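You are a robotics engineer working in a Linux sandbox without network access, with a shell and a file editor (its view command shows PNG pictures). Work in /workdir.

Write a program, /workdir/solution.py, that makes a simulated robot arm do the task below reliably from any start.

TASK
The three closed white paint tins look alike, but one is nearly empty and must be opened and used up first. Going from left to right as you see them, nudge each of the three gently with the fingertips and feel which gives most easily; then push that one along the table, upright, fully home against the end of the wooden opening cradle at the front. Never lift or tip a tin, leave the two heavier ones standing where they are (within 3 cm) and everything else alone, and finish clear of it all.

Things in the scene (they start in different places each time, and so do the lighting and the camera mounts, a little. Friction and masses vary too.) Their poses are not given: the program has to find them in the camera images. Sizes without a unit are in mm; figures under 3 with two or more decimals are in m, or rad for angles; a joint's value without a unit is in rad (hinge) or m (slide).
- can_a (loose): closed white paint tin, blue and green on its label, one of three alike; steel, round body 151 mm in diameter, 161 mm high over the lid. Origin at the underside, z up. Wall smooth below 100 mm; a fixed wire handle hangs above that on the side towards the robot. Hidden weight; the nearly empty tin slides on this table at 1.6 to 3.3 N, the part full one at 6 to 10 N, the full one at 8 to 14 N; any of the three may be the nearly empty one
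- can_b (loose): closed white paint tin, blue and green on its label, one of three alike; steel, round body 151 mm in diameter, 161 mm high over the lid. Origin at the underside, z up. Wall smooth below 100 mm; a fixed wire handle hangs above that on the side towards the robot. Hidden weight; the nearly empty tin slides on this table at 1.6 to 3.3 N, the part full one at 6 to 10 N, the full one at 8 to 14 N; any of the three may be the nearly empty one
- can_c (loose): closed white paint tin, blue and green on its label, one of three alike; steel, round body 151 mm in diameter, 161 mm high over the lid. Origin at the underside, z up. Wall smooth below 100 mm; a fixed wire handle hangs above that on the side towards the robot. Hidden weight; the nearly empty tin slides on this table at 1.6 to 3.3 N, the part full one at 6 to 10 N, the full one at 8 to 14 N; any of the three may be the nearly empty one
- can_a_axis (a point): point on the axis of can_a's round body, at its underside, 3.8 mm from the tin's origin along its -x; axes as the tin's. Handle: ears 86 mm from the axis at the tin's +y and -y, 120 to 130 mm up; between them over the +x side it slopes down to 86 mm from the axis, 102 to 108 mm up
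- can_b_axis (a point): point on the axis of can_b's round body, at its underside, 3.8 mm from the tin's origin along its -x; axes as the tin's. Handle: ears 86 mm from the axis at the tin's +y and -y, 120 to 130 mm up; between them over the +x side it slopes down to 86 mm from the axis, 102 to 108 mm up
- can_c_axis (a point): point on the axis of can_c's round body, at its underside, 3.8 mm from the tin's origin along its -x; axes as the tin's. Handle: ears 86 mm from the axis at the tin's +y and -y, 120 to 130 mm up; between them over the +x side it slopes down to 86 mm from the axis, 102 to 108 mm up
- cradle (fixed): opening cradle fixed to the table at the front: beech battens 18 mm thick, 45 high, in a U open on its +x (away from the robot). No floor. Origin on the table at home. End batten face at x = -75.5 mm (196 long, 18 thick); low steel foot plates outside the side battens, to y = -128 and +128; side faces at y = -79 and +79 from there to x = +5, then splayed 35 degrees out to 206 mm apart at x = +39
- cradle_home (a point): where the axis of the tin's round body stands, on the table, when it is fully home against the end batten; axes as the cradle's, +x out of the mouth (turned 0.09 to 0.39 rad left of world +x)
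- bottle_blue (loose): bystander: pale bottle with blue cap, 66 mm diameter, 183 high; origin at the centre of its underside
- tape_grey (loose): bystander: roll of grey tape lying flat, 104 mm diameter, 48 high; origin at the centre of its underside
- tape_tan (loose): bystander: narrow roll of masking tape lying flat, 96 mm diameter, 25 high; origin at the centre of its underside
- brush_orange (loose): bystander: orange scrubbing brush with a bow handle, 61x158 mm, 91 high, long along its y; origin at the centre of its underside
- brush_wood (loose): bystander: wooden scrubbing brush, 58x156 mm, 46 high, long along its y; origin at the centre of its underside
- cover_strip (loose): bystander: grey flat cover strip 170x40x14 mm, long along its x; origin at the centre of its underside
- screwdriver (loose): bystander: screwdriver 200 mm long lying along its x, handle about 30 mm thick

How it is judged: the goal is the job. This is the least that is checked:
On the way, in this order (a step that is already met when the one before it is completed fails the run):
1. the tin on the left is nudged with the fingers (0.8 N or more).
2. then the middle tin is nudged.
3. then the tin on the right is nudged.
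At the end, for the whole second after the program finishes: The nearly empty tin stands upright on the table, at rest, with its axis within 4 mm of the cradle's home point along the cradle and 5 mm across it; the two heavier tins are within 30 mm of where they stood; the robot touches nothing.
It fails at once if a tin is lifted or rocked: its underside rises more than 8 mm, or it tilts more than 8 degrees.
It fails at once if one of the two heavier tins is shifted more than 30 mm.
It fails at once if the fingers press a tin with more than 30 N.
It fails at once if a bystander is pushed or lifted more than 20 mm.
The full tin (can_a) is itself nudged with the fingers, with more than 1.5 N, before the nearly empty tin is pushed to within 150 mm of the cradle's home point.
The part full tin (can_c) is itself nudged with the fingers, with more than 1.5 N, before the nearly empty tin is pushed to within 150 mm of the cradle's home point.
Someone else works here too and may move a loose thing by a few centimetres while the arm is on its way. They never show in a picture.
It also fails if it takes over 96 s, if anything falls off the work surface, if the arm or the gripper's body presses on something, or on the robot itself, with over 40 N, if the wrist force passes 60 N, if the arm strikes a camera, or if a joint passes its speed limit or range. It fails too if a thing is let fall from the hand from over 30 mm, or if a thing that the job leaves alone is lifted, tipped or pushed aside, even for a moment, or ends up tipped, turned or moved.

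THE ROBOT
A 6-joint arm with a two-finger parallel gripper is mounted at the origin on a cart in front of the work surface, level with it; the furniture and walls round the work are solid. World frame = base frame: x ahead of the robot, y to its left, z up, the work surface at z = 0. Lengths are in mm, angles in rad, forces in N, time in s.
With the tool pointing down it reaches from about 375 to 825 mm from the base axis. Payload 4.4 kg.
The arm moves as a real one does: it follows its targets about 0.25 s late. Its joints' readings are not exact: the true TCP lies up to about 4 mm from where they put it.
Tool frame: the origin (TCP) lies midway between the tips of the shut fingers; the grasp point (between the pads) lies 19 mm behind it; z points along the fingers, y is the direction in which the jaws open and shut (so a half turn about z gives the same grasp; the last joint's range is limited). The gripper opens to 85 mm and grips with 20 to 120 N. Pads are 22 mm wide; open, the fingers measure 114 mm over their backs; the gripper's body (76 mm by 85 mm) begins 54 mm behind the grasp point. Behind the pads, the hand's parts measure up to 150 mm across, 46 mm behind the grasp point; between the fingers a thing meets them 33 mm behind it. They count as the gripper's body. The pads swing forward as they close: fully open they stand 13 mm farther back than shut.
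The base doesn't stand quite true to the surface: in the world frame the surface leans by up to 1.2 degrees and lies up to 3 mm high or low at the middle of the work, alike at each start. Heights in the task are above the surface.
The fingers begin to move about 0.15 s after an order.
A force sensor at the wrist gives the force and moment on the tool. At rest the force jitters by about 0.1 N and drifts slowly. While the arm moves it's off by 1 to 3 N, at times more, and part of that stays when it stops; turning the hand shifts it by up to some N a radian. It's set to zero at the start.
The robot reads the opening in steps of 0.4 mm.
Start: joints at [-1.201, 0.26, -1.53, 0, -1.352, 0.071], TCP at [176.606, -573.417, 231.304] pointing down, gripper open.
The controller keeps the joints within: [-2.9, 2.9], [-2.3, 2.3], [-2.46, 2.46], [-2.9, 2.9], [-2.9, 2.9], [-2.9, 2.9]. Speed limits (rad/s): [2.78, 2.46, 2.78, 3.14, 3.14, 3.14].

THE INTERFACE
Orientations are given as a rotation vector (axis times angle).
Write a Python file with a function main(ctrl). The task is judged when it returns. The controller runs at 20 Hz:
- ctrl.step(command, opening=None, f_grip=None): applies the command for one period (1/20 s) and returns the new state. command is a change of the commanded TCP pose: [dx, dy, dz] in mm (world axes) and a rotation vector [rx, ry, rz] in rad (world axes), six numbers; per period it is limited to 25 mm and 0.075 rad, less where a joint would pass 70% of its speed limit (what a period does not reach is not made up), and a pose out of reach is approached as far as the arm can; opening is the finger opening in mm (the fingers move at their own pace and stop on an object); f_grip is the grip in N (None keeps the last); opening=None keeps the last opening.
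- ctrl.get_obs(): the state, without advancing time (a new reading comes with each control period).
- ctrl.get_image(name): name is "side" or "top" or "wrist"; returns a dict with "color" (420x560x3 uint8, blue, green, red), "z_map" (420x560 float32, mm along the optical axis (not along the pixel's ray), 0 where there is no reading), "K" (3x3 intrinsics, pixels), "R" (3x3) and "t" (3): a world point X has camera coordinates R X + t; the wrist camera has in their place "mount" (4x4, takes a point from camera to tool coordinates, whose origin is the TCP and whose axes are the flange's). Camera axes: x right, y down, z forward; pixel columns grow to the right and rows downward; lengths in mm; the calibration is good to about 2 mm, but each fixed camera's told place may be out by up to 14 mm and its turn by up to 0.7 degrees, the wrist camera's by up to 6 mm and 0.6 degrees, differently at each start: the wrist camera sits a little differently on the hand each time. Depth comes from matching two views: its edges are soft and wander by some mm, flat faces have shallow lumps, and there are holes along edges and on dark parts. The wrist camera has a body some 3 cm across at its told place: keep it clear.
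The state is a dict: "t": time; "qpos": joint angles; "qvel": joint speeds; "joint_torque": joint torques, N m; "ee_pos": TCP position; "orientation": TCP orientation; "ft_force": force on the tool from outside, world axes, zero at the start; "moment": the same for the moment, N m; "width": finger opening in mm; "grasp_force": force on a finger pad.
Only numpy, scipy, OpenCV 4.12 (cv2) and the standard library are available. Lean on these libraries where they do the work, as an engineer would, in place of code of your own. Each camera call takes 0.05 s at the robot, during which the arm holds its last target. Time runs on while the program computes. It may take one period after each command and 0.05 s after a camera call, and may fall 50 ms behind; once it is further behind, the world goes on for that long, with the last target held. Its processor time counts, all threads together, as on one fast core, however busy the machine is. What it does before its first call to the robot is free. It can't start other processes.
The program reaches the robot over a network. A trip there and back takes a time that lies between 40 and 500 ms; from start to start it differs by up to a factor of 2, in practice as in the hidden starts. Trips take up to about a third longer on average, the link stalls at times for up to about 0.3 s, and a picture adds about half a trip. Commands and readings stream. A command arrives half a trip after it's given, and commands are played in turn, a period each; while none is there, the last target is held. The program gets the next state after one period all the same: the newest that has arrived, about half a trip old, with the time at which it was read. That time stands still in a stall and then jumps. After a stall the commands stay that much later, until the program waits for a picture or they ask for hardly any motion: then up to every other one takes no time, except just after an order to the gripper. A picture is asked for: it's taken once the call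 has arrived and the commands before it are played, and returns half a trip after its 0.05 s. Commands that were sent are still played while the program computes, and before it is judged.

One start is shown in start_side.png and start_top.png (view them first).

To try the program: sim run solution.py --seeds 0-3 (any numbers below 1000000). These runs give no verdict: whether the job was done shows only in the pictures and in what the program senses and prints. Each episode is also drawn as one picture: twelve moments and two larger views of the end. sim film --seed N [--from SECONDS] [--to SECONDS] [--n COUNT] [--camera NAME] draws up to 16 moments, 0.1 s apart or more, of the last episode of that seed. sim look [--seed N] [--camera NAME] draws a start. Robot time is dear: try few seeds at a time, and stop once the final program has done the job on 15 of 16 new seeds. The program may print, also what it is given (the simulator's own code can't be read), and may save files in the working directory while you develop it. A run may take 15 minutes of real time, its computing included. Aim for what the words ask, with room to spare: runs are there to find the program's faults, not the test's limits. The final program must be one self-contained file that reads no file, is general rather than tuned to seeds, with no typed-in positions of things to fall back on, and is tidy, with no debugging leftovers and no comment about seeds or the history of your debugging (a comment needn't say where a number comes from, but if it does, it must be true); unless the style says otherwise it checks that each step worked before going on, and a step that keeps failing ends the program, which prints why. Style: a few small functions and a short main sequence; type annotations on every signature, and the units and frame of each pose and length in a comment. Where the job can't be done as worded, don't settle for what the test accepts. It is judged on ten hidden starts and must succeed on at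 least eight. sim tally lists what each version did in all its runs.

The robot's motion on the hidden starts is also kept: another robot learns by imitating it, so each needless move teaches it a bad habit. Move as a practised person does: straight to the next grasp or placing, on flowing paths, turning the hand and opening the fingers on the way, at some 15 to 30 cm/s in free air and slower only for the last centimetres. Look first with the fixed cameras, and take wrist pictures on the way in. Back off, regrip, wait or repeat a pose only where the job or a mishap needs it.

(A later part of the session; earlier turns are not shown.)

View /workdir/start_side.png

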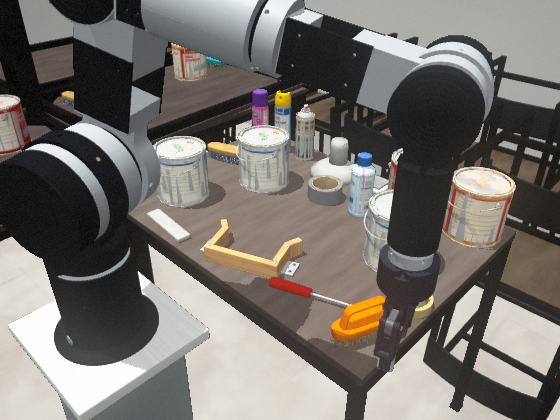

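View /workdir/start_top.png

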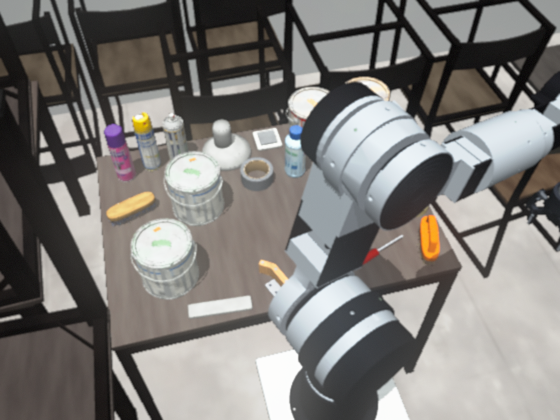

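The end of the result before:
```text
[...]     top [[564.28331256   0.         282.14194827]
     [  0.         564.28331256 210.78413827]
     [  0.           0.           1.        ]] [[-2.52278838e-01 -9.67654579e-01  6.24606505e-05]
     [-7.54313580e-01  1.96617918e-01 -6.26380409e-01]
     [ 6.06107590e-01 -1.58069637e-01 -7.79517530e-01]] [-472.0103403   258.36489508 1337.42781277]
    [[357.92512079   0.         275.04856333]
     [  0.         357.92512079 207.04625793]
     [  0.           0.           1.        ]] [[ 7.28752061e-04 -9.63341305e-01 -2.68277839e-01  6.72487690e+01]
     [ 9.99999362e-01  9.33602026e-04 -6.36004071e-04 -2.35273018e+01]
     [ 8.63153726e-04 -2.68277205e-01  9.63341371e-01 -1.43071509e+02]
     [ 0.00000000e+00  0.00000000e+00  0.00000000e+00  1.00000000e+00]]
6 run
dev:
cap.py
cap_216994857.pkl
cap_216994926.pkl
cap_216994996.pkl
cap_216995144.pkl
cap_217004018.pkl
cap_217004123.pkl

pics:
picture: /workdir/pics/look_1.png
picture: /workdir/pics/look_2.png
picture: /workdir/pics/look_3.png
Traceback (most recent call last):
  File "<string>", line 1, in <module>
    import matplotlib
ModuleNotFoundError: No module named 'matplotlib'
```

```bash
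cd /workdir; cat > dev/v.py <<'E'
import pickle,glob,numpy as np,cv2
fs=sorted(glob.glob('dev/cap_*.pkl'))
D=[pickle.load(open(f,'rb')) for f in fs]
for n in ('side','top','wrist'):
    im=[d[n]['color'] for d in D]
    cv2.imwrite(f'dev/{n}.png',np.vstack([np.hstack(im[:3]),np.hstack(im[3:6])]))
def cloud(im):
    z=im['z_map'];v,u=np.nonzero(z>0);K=im['K']
    p=np.c_[(u-K[0,2])/K[0,0],(v-K[1,2])/K[1,1],np.ones(len(u))]*z[v,u,None]
    return (p-im['t'])@im['R'],im['color'][v,u]
out=[]
for d in D:
    P,C=zip(*[cloud(d[n]) for n in ('side','top')]);P=np.vstack(P);C=np.vstack(C)
    m=(P[:,2]>-30)&(P[:,2]<260)&(P[:,0]>150)&(P[:,0]<1050)&(abs(P[:,1])<600)
    P=P[m];C=C[m];o=np.argsort(P[:,2]);P=P[o];C=C[o]
    img=np.zeros((450,600,3),np.uint8)
    r=((1050-P[:,0])/2).astype(int);c=((600-P[:,1])/2).astype(int)
    img[r,c]=C
    for x in range(200,1050,100): cv2.line(img,(0,(1050-x)//2),(8,(1050-x)//2),(0,255,0));cv2.putText(img,str(x),(8,(1050-x)//2),0,.35,(0,255,0))
    for y in range(-500,600,100): cv2.putText(img,str(y),((600-y)//2-8,445),0,.35,(0,255,0))
    out.append(img)
cv2.imwrite('dev/ortho.png',np.vstack([np.hstack(out[:3]),np.hstack(out[3:6])]))
E
python3 dev/v.py
```

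View /workdir/dev/side.png

View /workdir/dev/top.png

View /workdir/dev/ortho.png

View /workdir/dev/wrist.png

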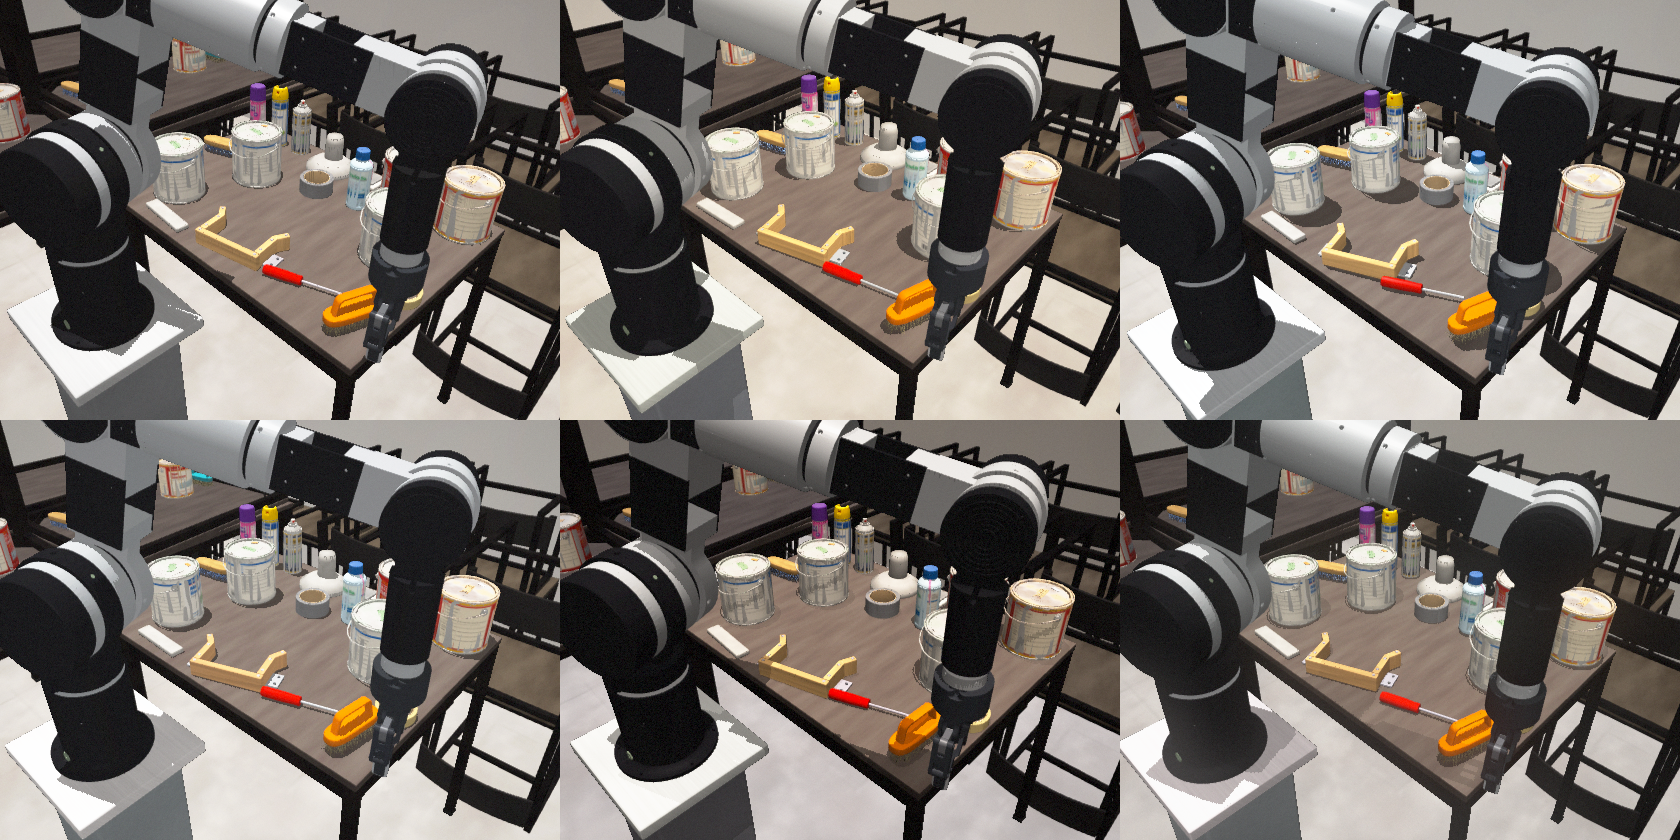

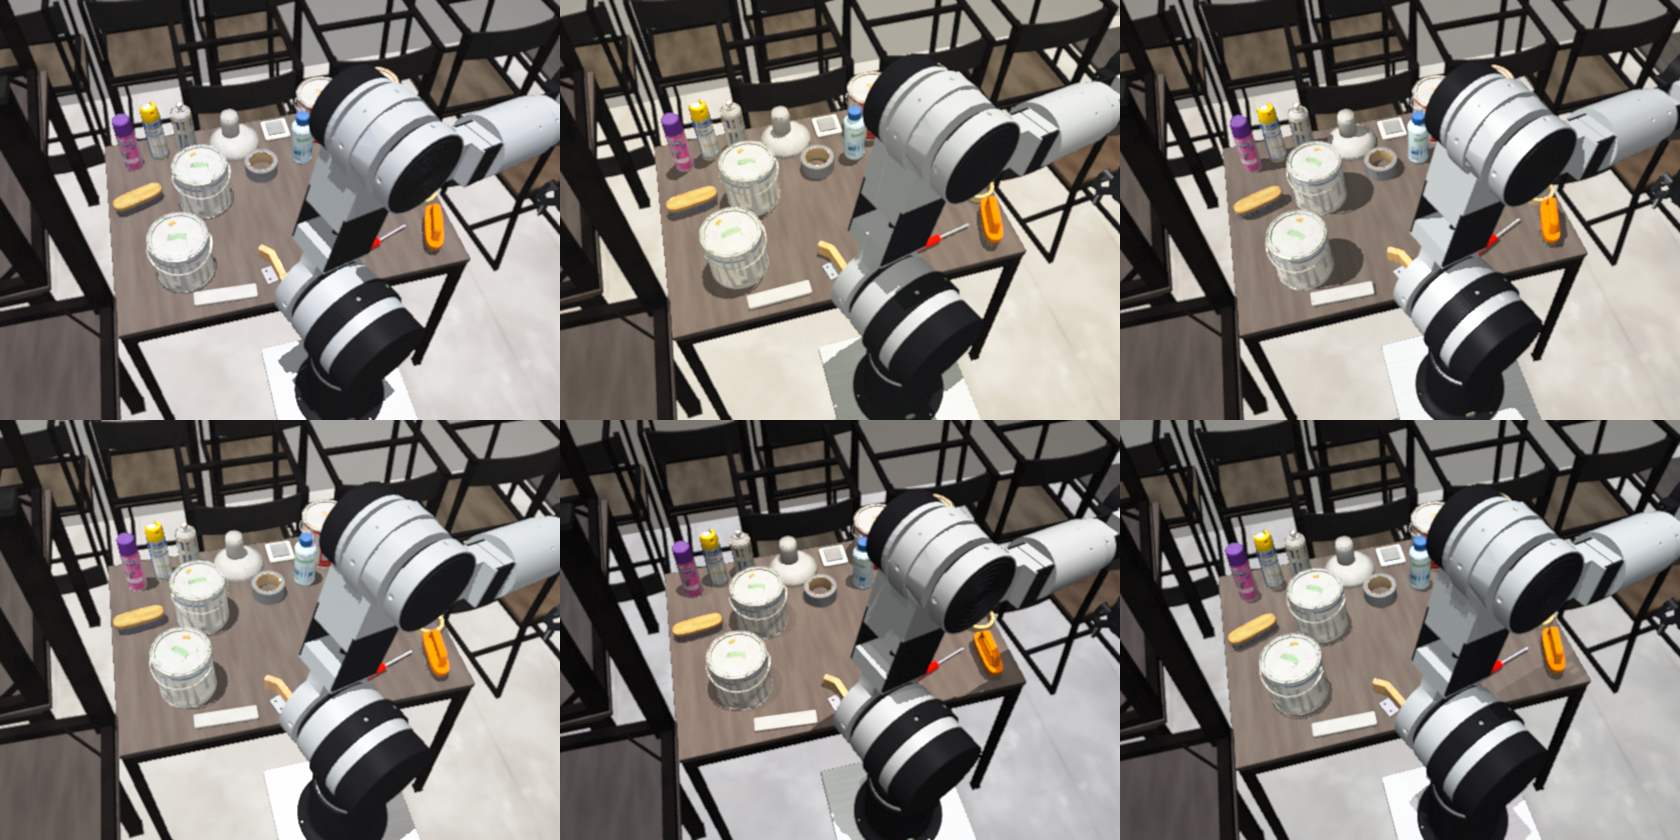

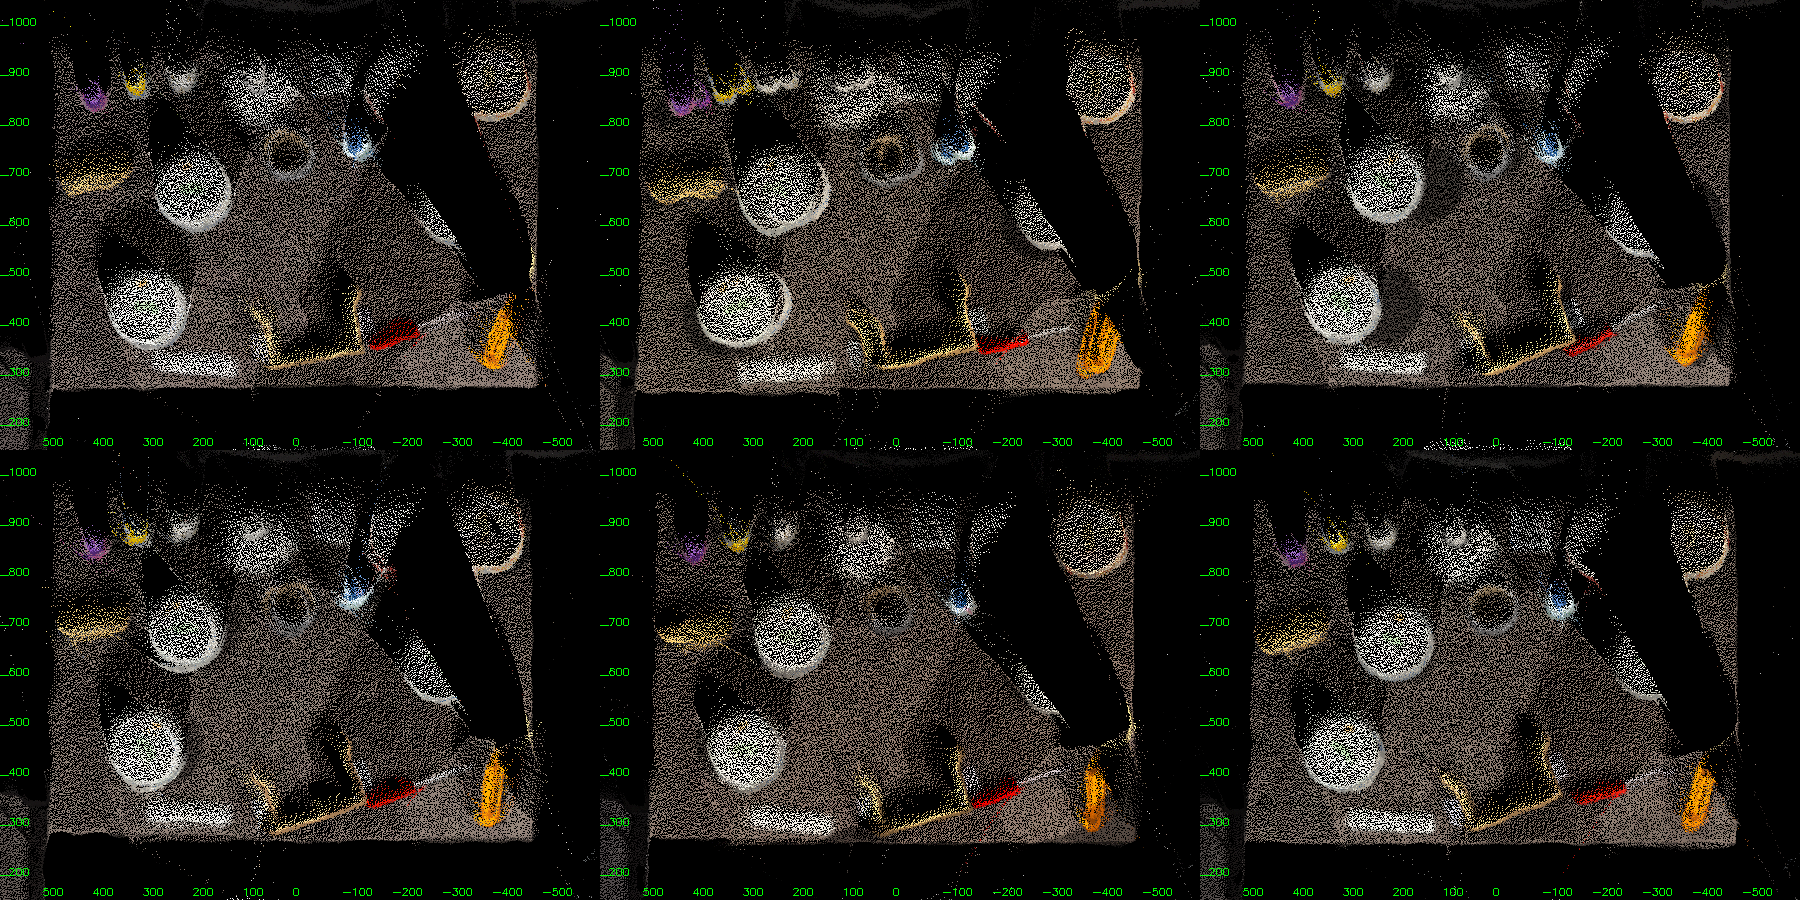

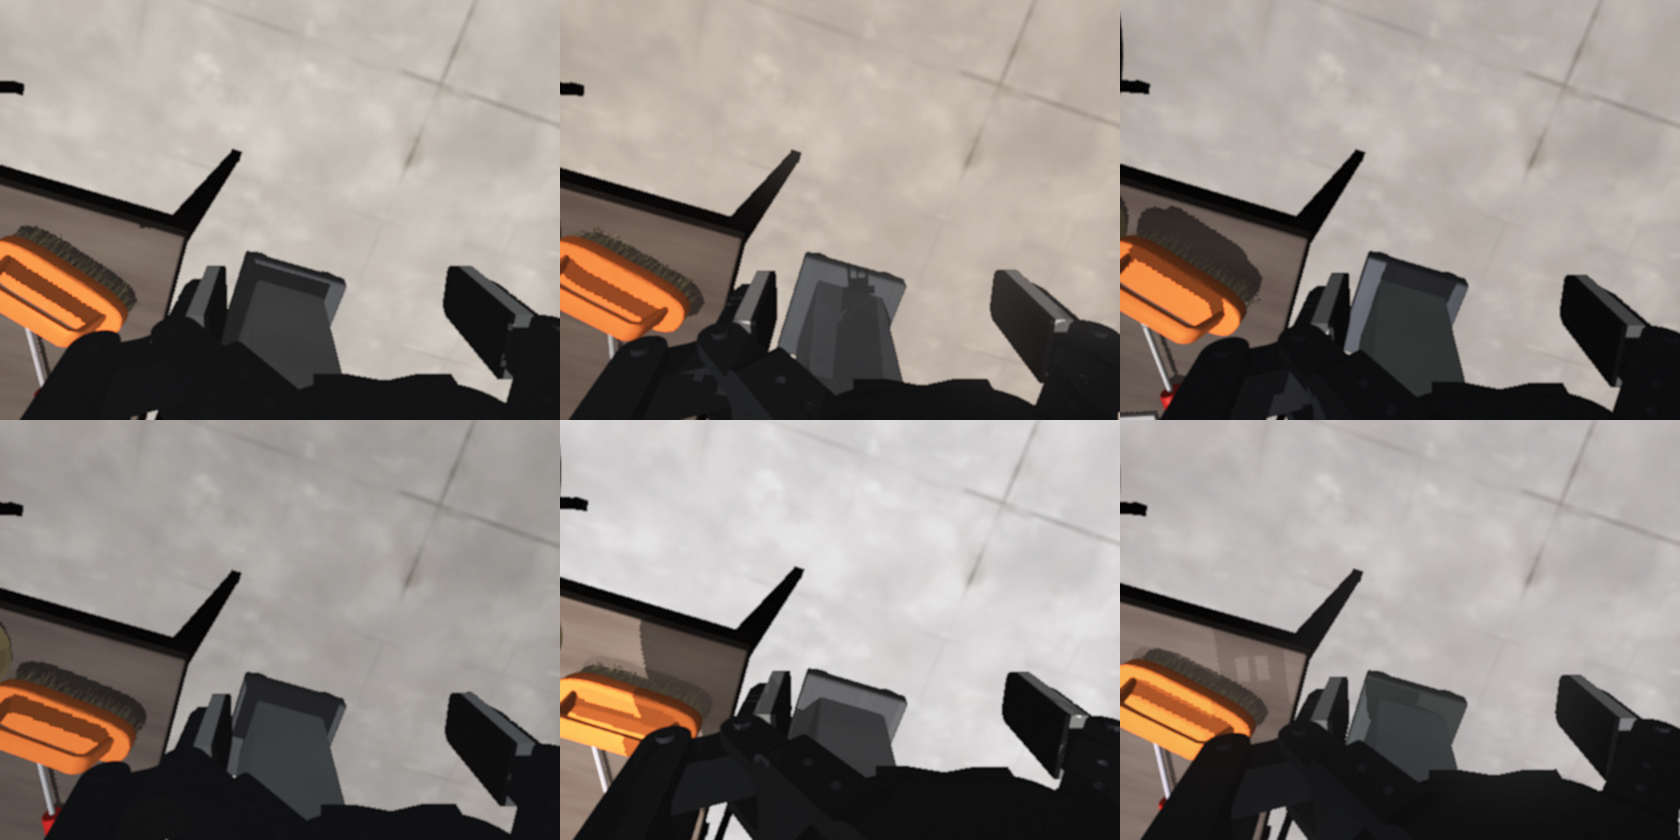

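```bash
cd /workdir; cat > dev/ex1.py <<'E'
import numpy as np, pickle, time
from scipy.spatial.transform import Rotation as Ro
def ori(yaw,tilt=0):
    # tool x at azimuth yaw; tilt>0: fingers point towards tool +x side
    return Ro.from_euler('z',yaw)*Ro.from_euler('y',-tilt)*Ro.from_euler('x',np.pi)
def main(ctrl):
    o=ctrl.get_obs();S={'p':o['ee_pos'].copy(),'R':Ro.from_rotvec(o['orientation'])}
    L=[];I=[]
    def step(p,R,op=None):
        o=ctrl.step(np.r_[p-S['p'],(R*S['R'].inv()).as_rotvec()],opening=op);S['p']=p;S['R']=R
        L.append((dict(o),p.copy(),R.as_rotvec()))
    def move(p,R,v=200,op=None):
        p=np.array(p,float);p0=S['p'];R0=S['R'];rv=(R*R0.inv()).as_rotvec()
        n=int(max(np.linalg.norm(p-p0)/v,np.linalg.norm(rv)/0.7)*1.5*20)+2
        for i in range(1,n+1):
            s=i/n;s=s*s*(3-2*s);step(p0+s*(p-p0),Ro.from_rotvec(rv*s)*R0,op)
    def hold(n):
        for i in range(n):step(S['p'],S['R'])
    def pics():
        hold(12);d={n:ctrl.get_image(n) for n in('wrist','side','top')};d['obs']=ctrl.get_obs();I.append(d)
    move([400,-400,330],ori(-0.8));
    move([520,-250,330],ori(-0.4,.2),op=60);pics()
    move([450,0,330],ori(0.,0),op=0);pics()
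    move([480,120,260],ori(1.2,0.5),op=60);pics()
    move([560,100,260],ori(.6,0.5));pics()
    move([700,260,300],ori(.9,-0.3));pics()
    move([560,0,260],ori(.2,-0.55));pics()
    move([560,0,80],ori(.2,-0.55));pics()
    move([540,0,80],ori(.2,-0.55),v=10);hold(20)
    move([560,0,80],ori(.2,-0.55),v=20);hold(20)
    move([560,10,80],ori(.2,-0.55),v=10);hold(20)
    pickle.dump((L,I),open('/workdir/dev/ex1.pkl','wb'))
E
sim run dev/ex1.py --seeds 0
cat > dev/kin.py <<'E'
import pickle,numpy as np,cv2
from scipy.spatial.transform import Rotation as Ro
from scipy.optimize import least_squares
np.set_printoptions(precision=3,suppress=True,linewidth=200)
L,I=pickle.load(open('dev/ex1.pkl','rb'))
Q=np.array([l[0]['qpos'] for l in L]);P=np.array([l[0]['ee_pos'] for l in L]);O=Ro.from_rotvec([l[0]['orientation'] for l in L])
print(Q[::40])
import itertools
ax='zyyzyz'
best=[]
for sg in itertools.product([1,-1],repeat=6):
    R=Ro.identity(len(Q));Rs=[]
    for i in range(6):
        R=R*Ro.from_euler(ax[i],sg[i]*Q[:,i:i+1]);Rs.append(R)
    E=R.inv()*O;e=(E*E[0].inv()).magnitude().max();best.append((e,sg,Rs,E[0]))
best.sort(key=lambda b:b[0]);e,sg,Rs,E=best[0];print(e,sg,E.as_matrix())
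M=[r.as_matrix() for r in Rs]
A=np.stack([np.tile([0,0,1.],(len(Q),1)),M[0][:,:,0],M[0][:,:,1],M[1][:,:,0],M[1][:,:,2],M[2][:,:,0],M[2][:,:,2],M[3][:,:,0],M[3][:,:,1],M[4][:,:,0],M[4][:,:,2]],-1).reshape(-1,11)
x=np.linalg.lstsq(A,P.ravel(),rcond=None)[0];print(x,abs(A@x-P.ravel()).max())
cv2.imwrite('dev/a.png',np.vstack([np.hstack([d['wrist']['color'] for d in I[:4]]),np.hstack([d['wrist']['color'] for d in I[3:7]]),np.hstack([d['side']['color'] for d in I[:4]]),np.hstack([d['side']['color'] for d in I[3:7]])]))
for l in L[::3]: print(round(l[0]['t'],2),l[1],l[0]['ee_pos']-l[1],l[0]['ft_force'])
E
python3 dev/kin.py
```

View /workdir/dev/a.png

```text
seed 0: ran (33.68 s)
  peaks (forces smoothed over 0.04 s; joint_speed as a share of its limit): {'wrist_N': 1.13, 'joint_speed': 0.65}
seed 0 drawn, picture: /workdir/pics/film_7_0.png
1 run
[[-1.201  0.261 -1.53   0.    -1.352  0.071]
 [-0.792  0.126 -1.522  0.    -1.495  0.085]
 [-0.378 -0.026 -1.66  -0.004 -1.312  0.032]
 [-0.038 -0.168 -1.779 -0.014 -1.477  0.064]
 [ 0.097 -0.229 -1.849  0.051 -1.451 -0.103]
 [-0.013 -0.23  -1.991  0.491 -1.231 -1.332]
 [ 0.089 -0.228 -2.008  0.308 -0.931 -0.652]
 [ 0.421  0.66  -0.902 -0.07  -1.691 -0.419]
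 [ 0.384  0.899 -0.59  -0.112 -2.015 -0.34 ]
 [ 0.106  0.672 -1.036 -0.054 -1.976 -0.1  ]
 [ 0.106  0.819 -1.179 -0.05  -1.688 -0.085]
 [ 0.106  0.789 -1.225 -0.049 -1.671 -0.083]
 [ 0.109  0.767 -1.26  -0.049 -1.658 -0.081]
 [ 0.106  0.818 -1.179 -0.05  -1.687 -0.085]
 [ 0.116  0.819 -1.177 -0.046 -1.689 -0.076]]
1.414993355265533e-15 (1, 1, -1, 1, -1, 1) [[-1. -0. -0.]
 [ 0. -1.  0.]
 [-0.  0.  1.]]
[345.08  -0.    21.1   -0.   375.8   -0.   514.16   0.   -63.8   -0.   365.19] 1.2505552149377763e-12
0.02 [ 176.825 -572.872  230.863] [-0.31  -0.234 -0.148] [0.081 0.034 0.046]
0.17 [ 181.289 -569.415  232.845] [-4.777 -3.694 -2.131] [0.081 0.034 0.076]
0.27 [ 190.464 -562.308  236.921] [-13.95  -10.801  -6.201] [-0.01  -0.046 -0.025]
0.47 [ 203.606 -552.128  242.759] [-22.369 -20.054  -9.228] [-0.285 -0.138 -0.212]
0.62 [ 219.972 -539.45   250.029] [-29.649 -25.626 -11.65 ] [-0.869  0.113 -0.378]
0.77 [ 238.818 -524.852  258.401] [-37.223 -29.992 -15.562] [-1.56  -0.299  0.876]
0.92 [ 259.4   -508.91   267.544] [-42.214 -33.667 -17.871] [-0.639 -0.41  -0.961]
1.07 [ 280.973 -492.199  277.127] [-44.531 -35.519 -18.957] [-0.623  0.843  0.111]
1.22 [ 302.795 -475.296  286.82 ] [-47.44  -37.689 -20.364] [ 0.198  0.372 -0.711]
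1.37 [ 324.121 -458.777  296.293] [-47.752 -37.57  -20.755] [-0.791  1.456 -0.543]
1.52 [ 344.206 -443.218  305.216] [-47.372 -34.804 -22.189] [-0.302  0.846 -0.187]
1.67 [ 362.308 -429.196  313.257] [-45.987 -30.158 -24.013] [-0.417 -0.303 -0.057]
1.82 [ 377.683 -417.287  320.086] [-39.972 -25.867 -21.087] [-0.993  0.402  0.036]
1.96 [ 389.585 -408.067  325.374] [-34.159 -24.208 -16.585] [-0.262 -0.665 -0.128]
2.12 [ 397.272 -402.113  328.788] [-23.047 -18.07   -9.034] [-1.599  0.261  0.205]
2.27 [ 400. -400.  330.] [-13.331 -10.766  -3.183] [-0.656  0.545  0.344]
2.42 [ 403.36 -395.8   330.  ] [-8.309 -8.625  0.837] [-1.134  0.266 -0.169]
2.57 [ 412.48 -384.4   330.  ] [-13.539 -17.019   0.578] [-1.111 -0.285  0.183]
2.73 [ 425.92 -367.6   330.  ] [-22.722 -29.498   0.373] [-1.119 -0.123 -0.799]
2.87 [ 442.24 -347.2   330.  ] [-30.37  -41.307  -0.37 ] [-1.302 -0.998  0.085]
3.02 [ 460. -325.  330.] [-36.456 -45.925  -0.207] [-1.829 -1.139  0.927]
3.17 [ 477.76 -302.8   330.  ] [-39.007 -49.139   2.375] [-2.163 -0.269 -0.621]
3.31 [ 494.08 -282.4   330.  ] [-38.962 -49.361   3.066] [-0.949 -1.138 -0.32 ]
3.48 [ 507.52 -265.6   330.  ] [-32.971 -41.3     2.463] [-1.817 -0.056 -0.872]
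3.62 [ 516.64 -254.2   330.  ] [-26.462 -32.476   2.375] [-2.333 -0.421 -1.289]
3.77 [ 520. -250.  330.] [-15.589 -18.646   1.91 ] [-1.806 -0.591 -0.069]
3.92 [ 520. -250.  330.] [-6.188 -7.307  0.754] [-1.768 -0.149 -1.075]
4.07 [ 520. -250.  330.] [-1.746 -2.004  0.01 ] [-2.06  -0.375 -0.039]
4.22 [ 520. -250.  330.] [-0.482 -1.129  0.191] [-1.962 -0.519 -0.279]
4.38 [ 520. -250.  330.] [-0.161 -0.933  0.42 ] [-2.201 -0.464 -0.59 ]
5.0 [ 518.878 -245.992  330.   ] [ 1.217 -4.317  0.558] [-2.265 -0.545 -0.501]
5.13 [ 515.747 -234.812  330.   ] [  4.37  -15.134   0.413] [-2.503 -0.885 -0.9  ]
5.29 [ 510.963 -217.727  330.   ] [  9.304 -28.267   0.404] [-1.918 -1.189 -0.766]
5.44 [ 504.88 -196.    330.  ] [ 12.175 -38.973   0.426] [-2.453 -0.812 -0.217]
5.59 [ 497.852 -170.898  330.   ] [ 14.011 -47.075   0.851] [-2.958 -0.34   0.134]
5.73 [ 490.233 -143.688  330.   ] [ 15.989 -54.501   1.192] [-1.574 -1.29   0.673]
5.89 [ 482.377 -115.633  330.   ] [ 16.745 -57.535   1.064] [-2.416 -1.961  0.523]
6.04 [474.64 -88.   330.  ] [ 17.107 -58.671   0.796] [-1.796 -1.163  0.173]
6.19 [467.375 -62.055 330.   ] [ 16.633 -57.      0.928] [-2.881 -1.586  0.117]
6.34 [460.938 -39.062 330.   ] [ 15.342 -52.948   1.185] [-3.316 -1.361  0.233]
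6.5 [455.681 -20.289 330.   ] [ 12.875 -45.248   1.36 ] [-3.909 -1.318 -0.631]
6.65 [451.96  -7.   330.  ] [ 10.122 -36.634   1.492] [-2.181 -1.303 -0.248]
6.78 [450.129  -0.461 330.   ] [  7.52  -26.836   1.305] [-3.142 -1.273 -0.24 ]
6.94 [450.   0. 330.] [  3.32  -11.12    0.831] [-2.972 -0.932  0.296]
7.1 [450.   0. 330.] [ 1.103 -3.471  0.642] [-2.888 -0.856  0.33 ]
7.24 [450.   0. 330.] [ 0.409 -1.598  0.58 ] [-2.728 -1.097 -0.199]
7.39 [450.   0. 330.] [ 0.179 -1.073  0.552] [-2.896 -1.363  0.156]
7.97 [450.108   0.433 329.748] [-0.013 -0.76   0.785] [-2.765 -1.327 -0.082]
8.13 [450.652   2.608 328.479] [-0.561 -2.87   2.04 ] [-2.682 -1.383 -0.163]
8.29 [451.607   6.428 326.25 ] [-2.459 -5.975  3.576] [-2.576 -1.397 -0.011]
8.43 [452.921  11.682 323.185] [-3.98  -9.372  5.328] [-3.263 -1.841  0.208]
8.59 [454.54   18.161 319.406] [ -3.601 -11.916   7.272] [-2.975 -1.655 -0.323]
8.74 [456.414  25.655 315.034] [ -4.09  -14.308   8.912] [-2.521 -1.681  0.246]
8.88 [458.488  33.954 310.194] [ -4.711 -16.563  10.383] [-3.283 -1.848 -0.356]
9.04 [460.712  42.847 305.006] [ -5.096 -16.915  11.136] [-3.468 -2.356  0.473]
9.18 [463.031  52.126 299.593] [ -5.691 -16.898  12.151] [-3.144 -2.407 -0.044]
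9.33 [465.395  61.579 294.079] [ -6.066 -16.768  12.663] [-2.74  -2.529 -0.672]
9.45 [467.749  70.997 288.585] [ -6.763 -19.078  14.07 ] [-3.06  -2.521  0.255]
9.64 [470.043  80.17  283.234] [ -6.366 -16.504  12.526] [-2.06  -3.633 -0.078]
9.79 [472.222  88.889 278.148] [ -6.651 -17.374  13.011] [-3.468 -2.719 -0.373]
9.94 [474.236  96.943 273.45 ] [ -6.425 -16.735  13.583] [-3.317 -2.671 -1.235]
10.09 [476.03  104.121 269.262] [ -5.933 -15.304  15.081] [-2.587 -3.424 -0.544]
10.24 [477.554 110.216 265.708] [ -5.266 -13.226  15.012] [-3.844 -2.802 -0.315]
10.39 [478.754 115.015 262.908] [ -4.686 -10.623  12.943] [-2.665 -3.498 -1.281]
10.54 [479.578 118.31  260.986] [-3.96  -7.503 10.651] [-1.925 -4.183 -0.612]
10.68 [479.973 119.89  260.064] [-3.421 -4.12   8.119] [-2.109 -4.072 -0.223]
10.84 [480. 120. 260.] [-3.019 -0.173  4.886] [-2.6   -4.225 -1.408]
10.98 [480. 120. 260.] [-2.566  0.898  1.951] [-2.211 -4.109 -1.159]
11.14 [480. 120. 260.] [-2.412  0.277 -1.125] [-2.866 -4.15  -1.029]
11.28 [480. 120. 260.] [-2.312 -0.05  -1.98 ] [-2.575 -4.135 -1.204]
11.89 [481.252 119.687 260.   ] [-1.25   0.027  0.714] [-2.196 -4.018 -1.166]
12.04 [487.214 118.196 260.   ] [-7.187  1.504  0.72 ] [-3.157 -3.821 -1.143]
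12.19 [496.908 115.773 260.   ] [-13.473   3.294   1.083] [-2.639 -4.211 -1.112]
12.33 [509.016 112.746 260.   ] [-18.173   4.644   1.868] [-2.47  -3.427 -0.597]
12.48 [522.221 109.445 260.   ] [-20.198   4.786   2.688] [-2.988 -3.01  -0.711]
12.63 [535.207 106.198 260.   ] [-21.73    5.076   2.708] [-3.272 -3.122 -0.575]
12.78 [546.657 103.336 260.   ] [-20.877   4.702   2.842] [-3.601 -3.19  -0.869]
12.93 [555.253 101.187 260.   ] [-17.021   3.733   3.066] [-2.711 -3.351 -1.234]
13.07 [559.679 100.08  260.   ] [-11.424   2.491   4.075] [-2.39  -2.515 -1.153]
13.22 [560. 100. 260.] [-2.737  0.722  6.165] [-2.953 -2.943 -0.763]
13.39 [560. 100. 260.] [ 2.784 -0.432  7.317] [-2.437 -2.701 -0.807]
13.54 [560. 100. 260.] [ 1.748 -0.815  3.446] [-2.998 -2.235 -1.298]
13.68 [560. 100. 260.] [ 0.474 -0.593  1.067] [-2.731 -2.642 -1.129]
14.28 [561.123 101.283 260.321] [-0.749 -1.55   0.536] [-2.797 -2.766 -0.859]
14.43 [566.634 107.581 261.895] [-6.804 -7.911 -1.821] [-2.838 -2.792 -0.956]
14.57 [576.002 118.288 264.572] [-16.258 -17.888  -6.893] [-2.714 -3.346 -1.111]
14.73 [588.402 132.46  268.115] [-23.099 -25.034  -7.153] [-3.368 -3.357 -0.689]
14.88 [603.006 149.15  272.288] [-27.464 -30.801  -7.684] [-3.583 -3.889 -1.688]
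15.03 [618.988 167.415 276.854] [-33.063 -36.046 -10.259] [-3.723 -3.697 -1.414]
15.18 [635.521 186.31  281.577] [-35.516 -38.601 -11.008] [-3.259 -2.578 -0.304]
15.33 [651.779 204.89  286.222] [-34.959 -38.357 -11.382] [-3.779 -2.966 -1.418]
15.48 [666.934 222.21  290.553] [-34.417 -37.839 -11.54 ] [-3.507 -3.502  0.575]
15.61 [680.16  237.326 294.332] [-33.738 -37.608 -11.097] [-2.125 -3.769  0.286]
15.78 [690.631 249.293 297.323] [-26.429 -29.975  -9.604] [-2.532 -3.032  0.39 ]
15.93 [697.52  257.166 299.291] [-19.233 -22.247  -8.225] [-2.257 -3.295 -0.448]
16.07 [700. 260. 300.] [-10.209 -12.355  -5.759] [-2.304 -3.677  0.959]
16.22 [700. 260. 300.] [-2.109 -3.742 -3.198] [-2.818 -3.764  1.232]
16.38 [700. 260. 300.] [  2.843   1.211 -13.233] [-3.003 -4.078  0.354]
16.52 [700. 260. 300.] [ -0.085   0.286 -17.924] [-2.99  -3.098 -0.159]
16.68 [700. 260. 300.] [-1.888 -0.639 -5.987] [-3.768 -3.532  0.86 ]
17.29 [698.291 256.827 299.512] [0.024 2.717 2.617] [-3.117 -3.812  0.731]
17.44 [693.476 247.884 298.136] [ 4.249 11.255  1.391] [-3.45  -4.048  0.845]
17.6 [686.02  234.036 296.006] [10.022 21.798 -3.458] [-2.919 -2.969 -0.475]
17.75 [676.389 216.15  293.254] [14.954 30.596  1.826] [-3.126 -3.345  0.712]
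17.9 [665.049 195.091 290.014] [19.865 38.537  7.32 ] [-2.808 -2.525  0.897]
18.06 [652.467 171.724 286.419] [22.86  43.479  8.09 ] [-3.415 -3.093  0.833]
18.19 [639.107 146.914 282.602] [26.61  50.13   8.647] [-3.912 -4.438  0.39 ]
18.34 [625.438 121.527 278.696] [28.699 53.423  9.245] [-3.295 -2.855  1.909]
18.51 [611.923  96.429 274.835] [27.923 51.467  9.028] [-3.415 -2.595  0.677]
18.66 [599.03   72.485 271.151] [29.328 54.296 10.412] [-2.941 -2.873  0.712]
18.8 [587.224  50.56  267.778] [32.717 59.958 10.977] [-3.063 -1.149  1.819]
18.94 [576.972  31.52  264.849] [31.407 57.587  9.297] [-2.732 -1.763  1.131]
19.11 [568.739  16.23  262.497] [25.845 47.121  8.319] [-3.776 -2.964  1.217]
19.25 [562.992   5.556 260.855] [21.243 38.621  6.512] [-4.358 -2.212  1.411]
19.41 [560.196   0.363 260.056] [12.967 24.512  4.265] [-3.277 -2.337  0.542]
19.55 [560.   0. 260.] [ 6.172 11.962  2.712] [-3.051 -2.271  0.844]
19.7 [560.   0. 260.] [1.426 3.353 1.078] [-2.946 -2.249  0.95 ]
19.85 [560.   0. 260.] [-0.652 -0.014  0.039] [-3.163 -2.04   1.087]
20.0 [560.   0. 260.] [-1.051 -0.583 -0.184] [-2.85  -1.657  1.389]
20.59 [560.     0.   257.55] [-1.371 -1.291  2.514] [-2.618 -1.797  1.355]
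20.75 [560.      0.    245.793] [-1.276 -1.302 14.055] [-2.967 -1.748  1.43 ]
20.89 [560.      0.    226.464] [-0.679 -1.246 30.626] [-2.758 -2.132  1.507]
21.04 [560.      0.    201.953] [-0.196 -1.2   46.526] [-3.464 -1.881  1.856]
21.2 [560.      0.    174.653] [-0.242 -1.208 54.531] [-2.637 -2.132  2.485]
21.33 [560.      0.    146.955] [-0.976 -1.282 58.335] [-2.169 -1.611  1.514]
21.5 [560.      0.    121.249] [-1.732 -1.36  52.351] [-2.951 -1.706  0.809]
21.64 [560.      0.     99.927] [-1.626 -1.358 48.556] [-2.735 -0.812  1.338]
21.79 [560.     0.    85.38] [-1.428 -1.334 38.512] [-2.991 -0.964  1.677]
21.95 [560.   0.  80.] [-1.754 -1.365 21.773] [-2.703 -1.307  1.349]
22.09 [560.   0.  80.] [-1.968 -1.386  8.165] [-2.868 -2.049  1.292]
22.15 [560.   0.  80.] [-1.995 -1.391  4.731] [-2.945 -1.629  0.638]
22.38 [560.   0.  80.] [-1.166 -1.303  1.05 ] [-2.868 -1.566  1.412]
22.55 [560.   0.  80.] [-0.996 -1.29   0.796] [-2.914 -1.681  1.293]
23.16 [559.864   0.     80.   ] [-1.178 -1.324  0.18 ] [-3.073 -1.565  1.443]
23.31 [559.474   0.     80.   ] [-1.01 -1.35 -0.29] [-3.008 -1.492  1.374]
23.46 [558.858   0.     80.   ] [-0.413 -1.349 -0.306] [-2.759 -1.647  1.691]
23.62 [558.042   0.     80.   ] [-0.809 -1.481 -1.19 ] [-2.863 -1.79   1.299]
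23.77 [557.054   0.     80.   ] [-0.73  -1.589 -2.171] [-2.967 -1.542  1.638]
23.92 [555.922   0.     80.   ] [-0.701 -1.706 -3.003] [-2.824 -1.878  1.149]
24.06 [554.671   0.     80.   ] [ 0.045 -1.758 -2.023] [-2.97  -1.628  0.949]
24.06 [553.33   0.    80.  ] [ 1.386 -1.758 -2.023] [-2.97  -1.628  0.949]
24.35 [551.925   0.     80.   ] [ 1.91  -1.447  0.51 ] [-2.84  -1.714  1.624]
24.5 [550.484   0.     80.   ] [ 2.824 -1.46   0.174] [-2.962 -1.953  1.396]
24.67 [549.034   0.     80.   ] [ 3.083 -1.592 -0.63 ] [-3.143 -1.496  1.423]
24.81 [547.602   0.     80.   ] [ 3.183 -1.734 -0.397] [-3.284 -1.546  1.362]
24.96 [546.215   0.     80.   ] [ 3.497 -1.862  0.257] [-3.008 -1.55   1.36 ]
25.12 [544.901   0.     80.   ] [ 3.356 -2.01   0.282] [-2.957 -1.877  1.232]
25.25 [543.686   0.     80.   ] [ 3.143 -2.168  0.003] [-2.634 -2.16   1.443]
25.41 [542.599   0.     80.   ] [ 2.715 -2.155 -0.08 ] [-2.882 -1.497  1.316]
25.56 [541.665   0.     80.   ] [ 2.391 -1.486  0.044] [-2.906 -1.621  1.28 ]
25.71 [540.913   0.     80.   ] [ 1.934 -1.314  0.115] [-3.15  -1.746  1.463]
25.78 [540.369   0.     80.   ] [ 1.887 -1.34   0.103] [-2.845 -1.524  1.535]
26.02 [540.061   0.     80.   ] [ 0.573 -1.424  0.047] [-2.949 -1.798  1.577]
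26.17 [540.   0.  80.] [-0.163 -1.438  0.066] [-2.896 -1.796  1.312]
26.31 [540.   0.  80.] [-0.74  -1.46   0.082] [-2.843 -1.855  1.202]
26.46 [540.   0.  80.] [-1.162 -1.465  0.085] [-3.004 -1.793  1.409]
26.62 [540.   0.  80.] [-1.315 -1.475  0.08 ] [-2.989 -1.837  1.262]
26.76 [540.   0.  80.] [-1.325 -1.47   0.052] [-2.972 -1.937  1.25 ]
26.92 [540.   0.  80.] [-1.356 -1.476  0.033] [-2.958 -1.844  1.315]
26.92 [540.   0.  80.] [-1.356 -1.476  0.033] [-2.958 -1.844  1.315]
27.21 [540.225   0.     80.   ] [-1.604 -1.477  0.018] [-3.092 -1.856  1.294]
27.35 [541.312   0.     80.   ] [-2.771 -1.14  -0.058] [-2.938 -1.653  1.166]
27.51 [543.125   0.     80.   ] [-4.604 -1.022 -0.073] [-2.751 -1.662  1.465]
27.66 [545.465   0.     80.   ] [-6.943 -1.025 -0.078] [-2.829 -1.77   1.401]
27.82 [548.135   0.     80.   ] [-8.149 -0.86   0.512] [-2.999 -1.601  1.476]
27.97 [550.936   0.     80.   ] [-6.002 -0.318  1.304] [-2.976 -2.017  1.424]
28.1 [553.672   0.     80.   ] [-7.032 -0.118  0.06 ] [-2.647 -1.788  1.514]
28.25 [556.144   0.     80.   ] [-8.011  0.06  -1.198] [-3.175 -1.868  0.979]
28.42 [558.154   0.     80.   ] [-6.725  0.427 -0.478] [-3.388 -1.75   1.777]
28.42 [559.506   0.     80.   ] [-8.076  0.427 -0.478] [-3.388 -1.75   1.777]
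28.72 [560.   0.  80.] [-4.003  0.897 -0.186] [-2.674 -1.295  1.424]
28.86 [560.   0.  80.] [-3.569 -0.55  -0.385] [-3.059 -1.664  1.381]
29.01 [560.   0.  80.] [-2.702 -1.124  0.195] [-2.733 -1.696  1.617]
29.16 [560.   0.  80.] [-1.455 -1.214  0.353] [-2.601 -1.998  1.555]
29.32 [560.   0.  80.] [-1.508 -1.278 -0.149] [-3.012 -1.807  1.44 ]
29.47 [560.   0.  80.] [-1.559 -1.304 -0.172] [-2.935 -1.67   1.525]
29.61 [560.   0.  80.] [-1.565 -1.323 -0.154] [-2.855 -1.706  1.281]
29.76 [560.      0.029  80.   ] [-1.57  -1.363 -0.158] [-2.909 -1.66   1.409]
29.91 [560.     0.43  80.  ] [-1.569 -1.763 -0.157] [-2.892 -1.692  1.236]
30.06 [560.      1.226  80.   ] [-1.571 -2.557 -0.159] [-2.863 -1.66   1.438]
30.15 [560.      2.319  80.   ] [-1.574 -3.649 -0.158] [-2.998 -1.86   1.379]
30.36 [560.     3.61  80.  ] [-1.574 -4.946 -0.158] [-3.042 -1.859  1.307]
30.51 [560.   5.  80.] [-0.796 -6.252  0.265] [-2.899 -1.749  1.325]
30.67 [560.     6.39  80.  ] [-0.686 -7.627  0.335] [-2.365 -1.768  1.136]
30.82 [560.      7.681  80.   ] [-1.138 -7.628  0.614] [-2.89  -1.902  1.584]
30.96 [560.      8.774  80.   ] [-1.143 -6.753  0.612] [-3.163 -1.907  1.781]
31.11 [560.     9.57  80.  ] [-1.356 -5.146  0.406] [-3.046 -1.824  1.296]
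31.27 [560.      9.971  80.   ] [-1.484 -3.899  0.284] [-2.916 -1.604  0.956]
31.42 [560.  10.  80.] [-0.91  -2.655  0.162] [-2.792 -1.89   1.434]
31.56 [560.  10.  80.] [-1.142 -1.82  -0.143] [-2.923 -1.775  1.347]
31.72 [560.  10.  80.] [-1.477 -1.472  0.005] [-2.899 -1.655  1.406]
31.82 [560.  10.  80.] [-1.491 -1.416 -0.007] [-2.811 -1.752  1.532]
32.01 [560.  10.  80.] [-1.494 -1.383 -0.01 ] [-3.013 -1.751  1.463]
32.15 [560.  10.  80.] [-1.498 -1.378 -0.015] [-2.798 -1.784  1.565]
32.32 [560.  10.  80.] [-1.498 -1.373 -0.013] [-2.828 -1.772  1.473]
```

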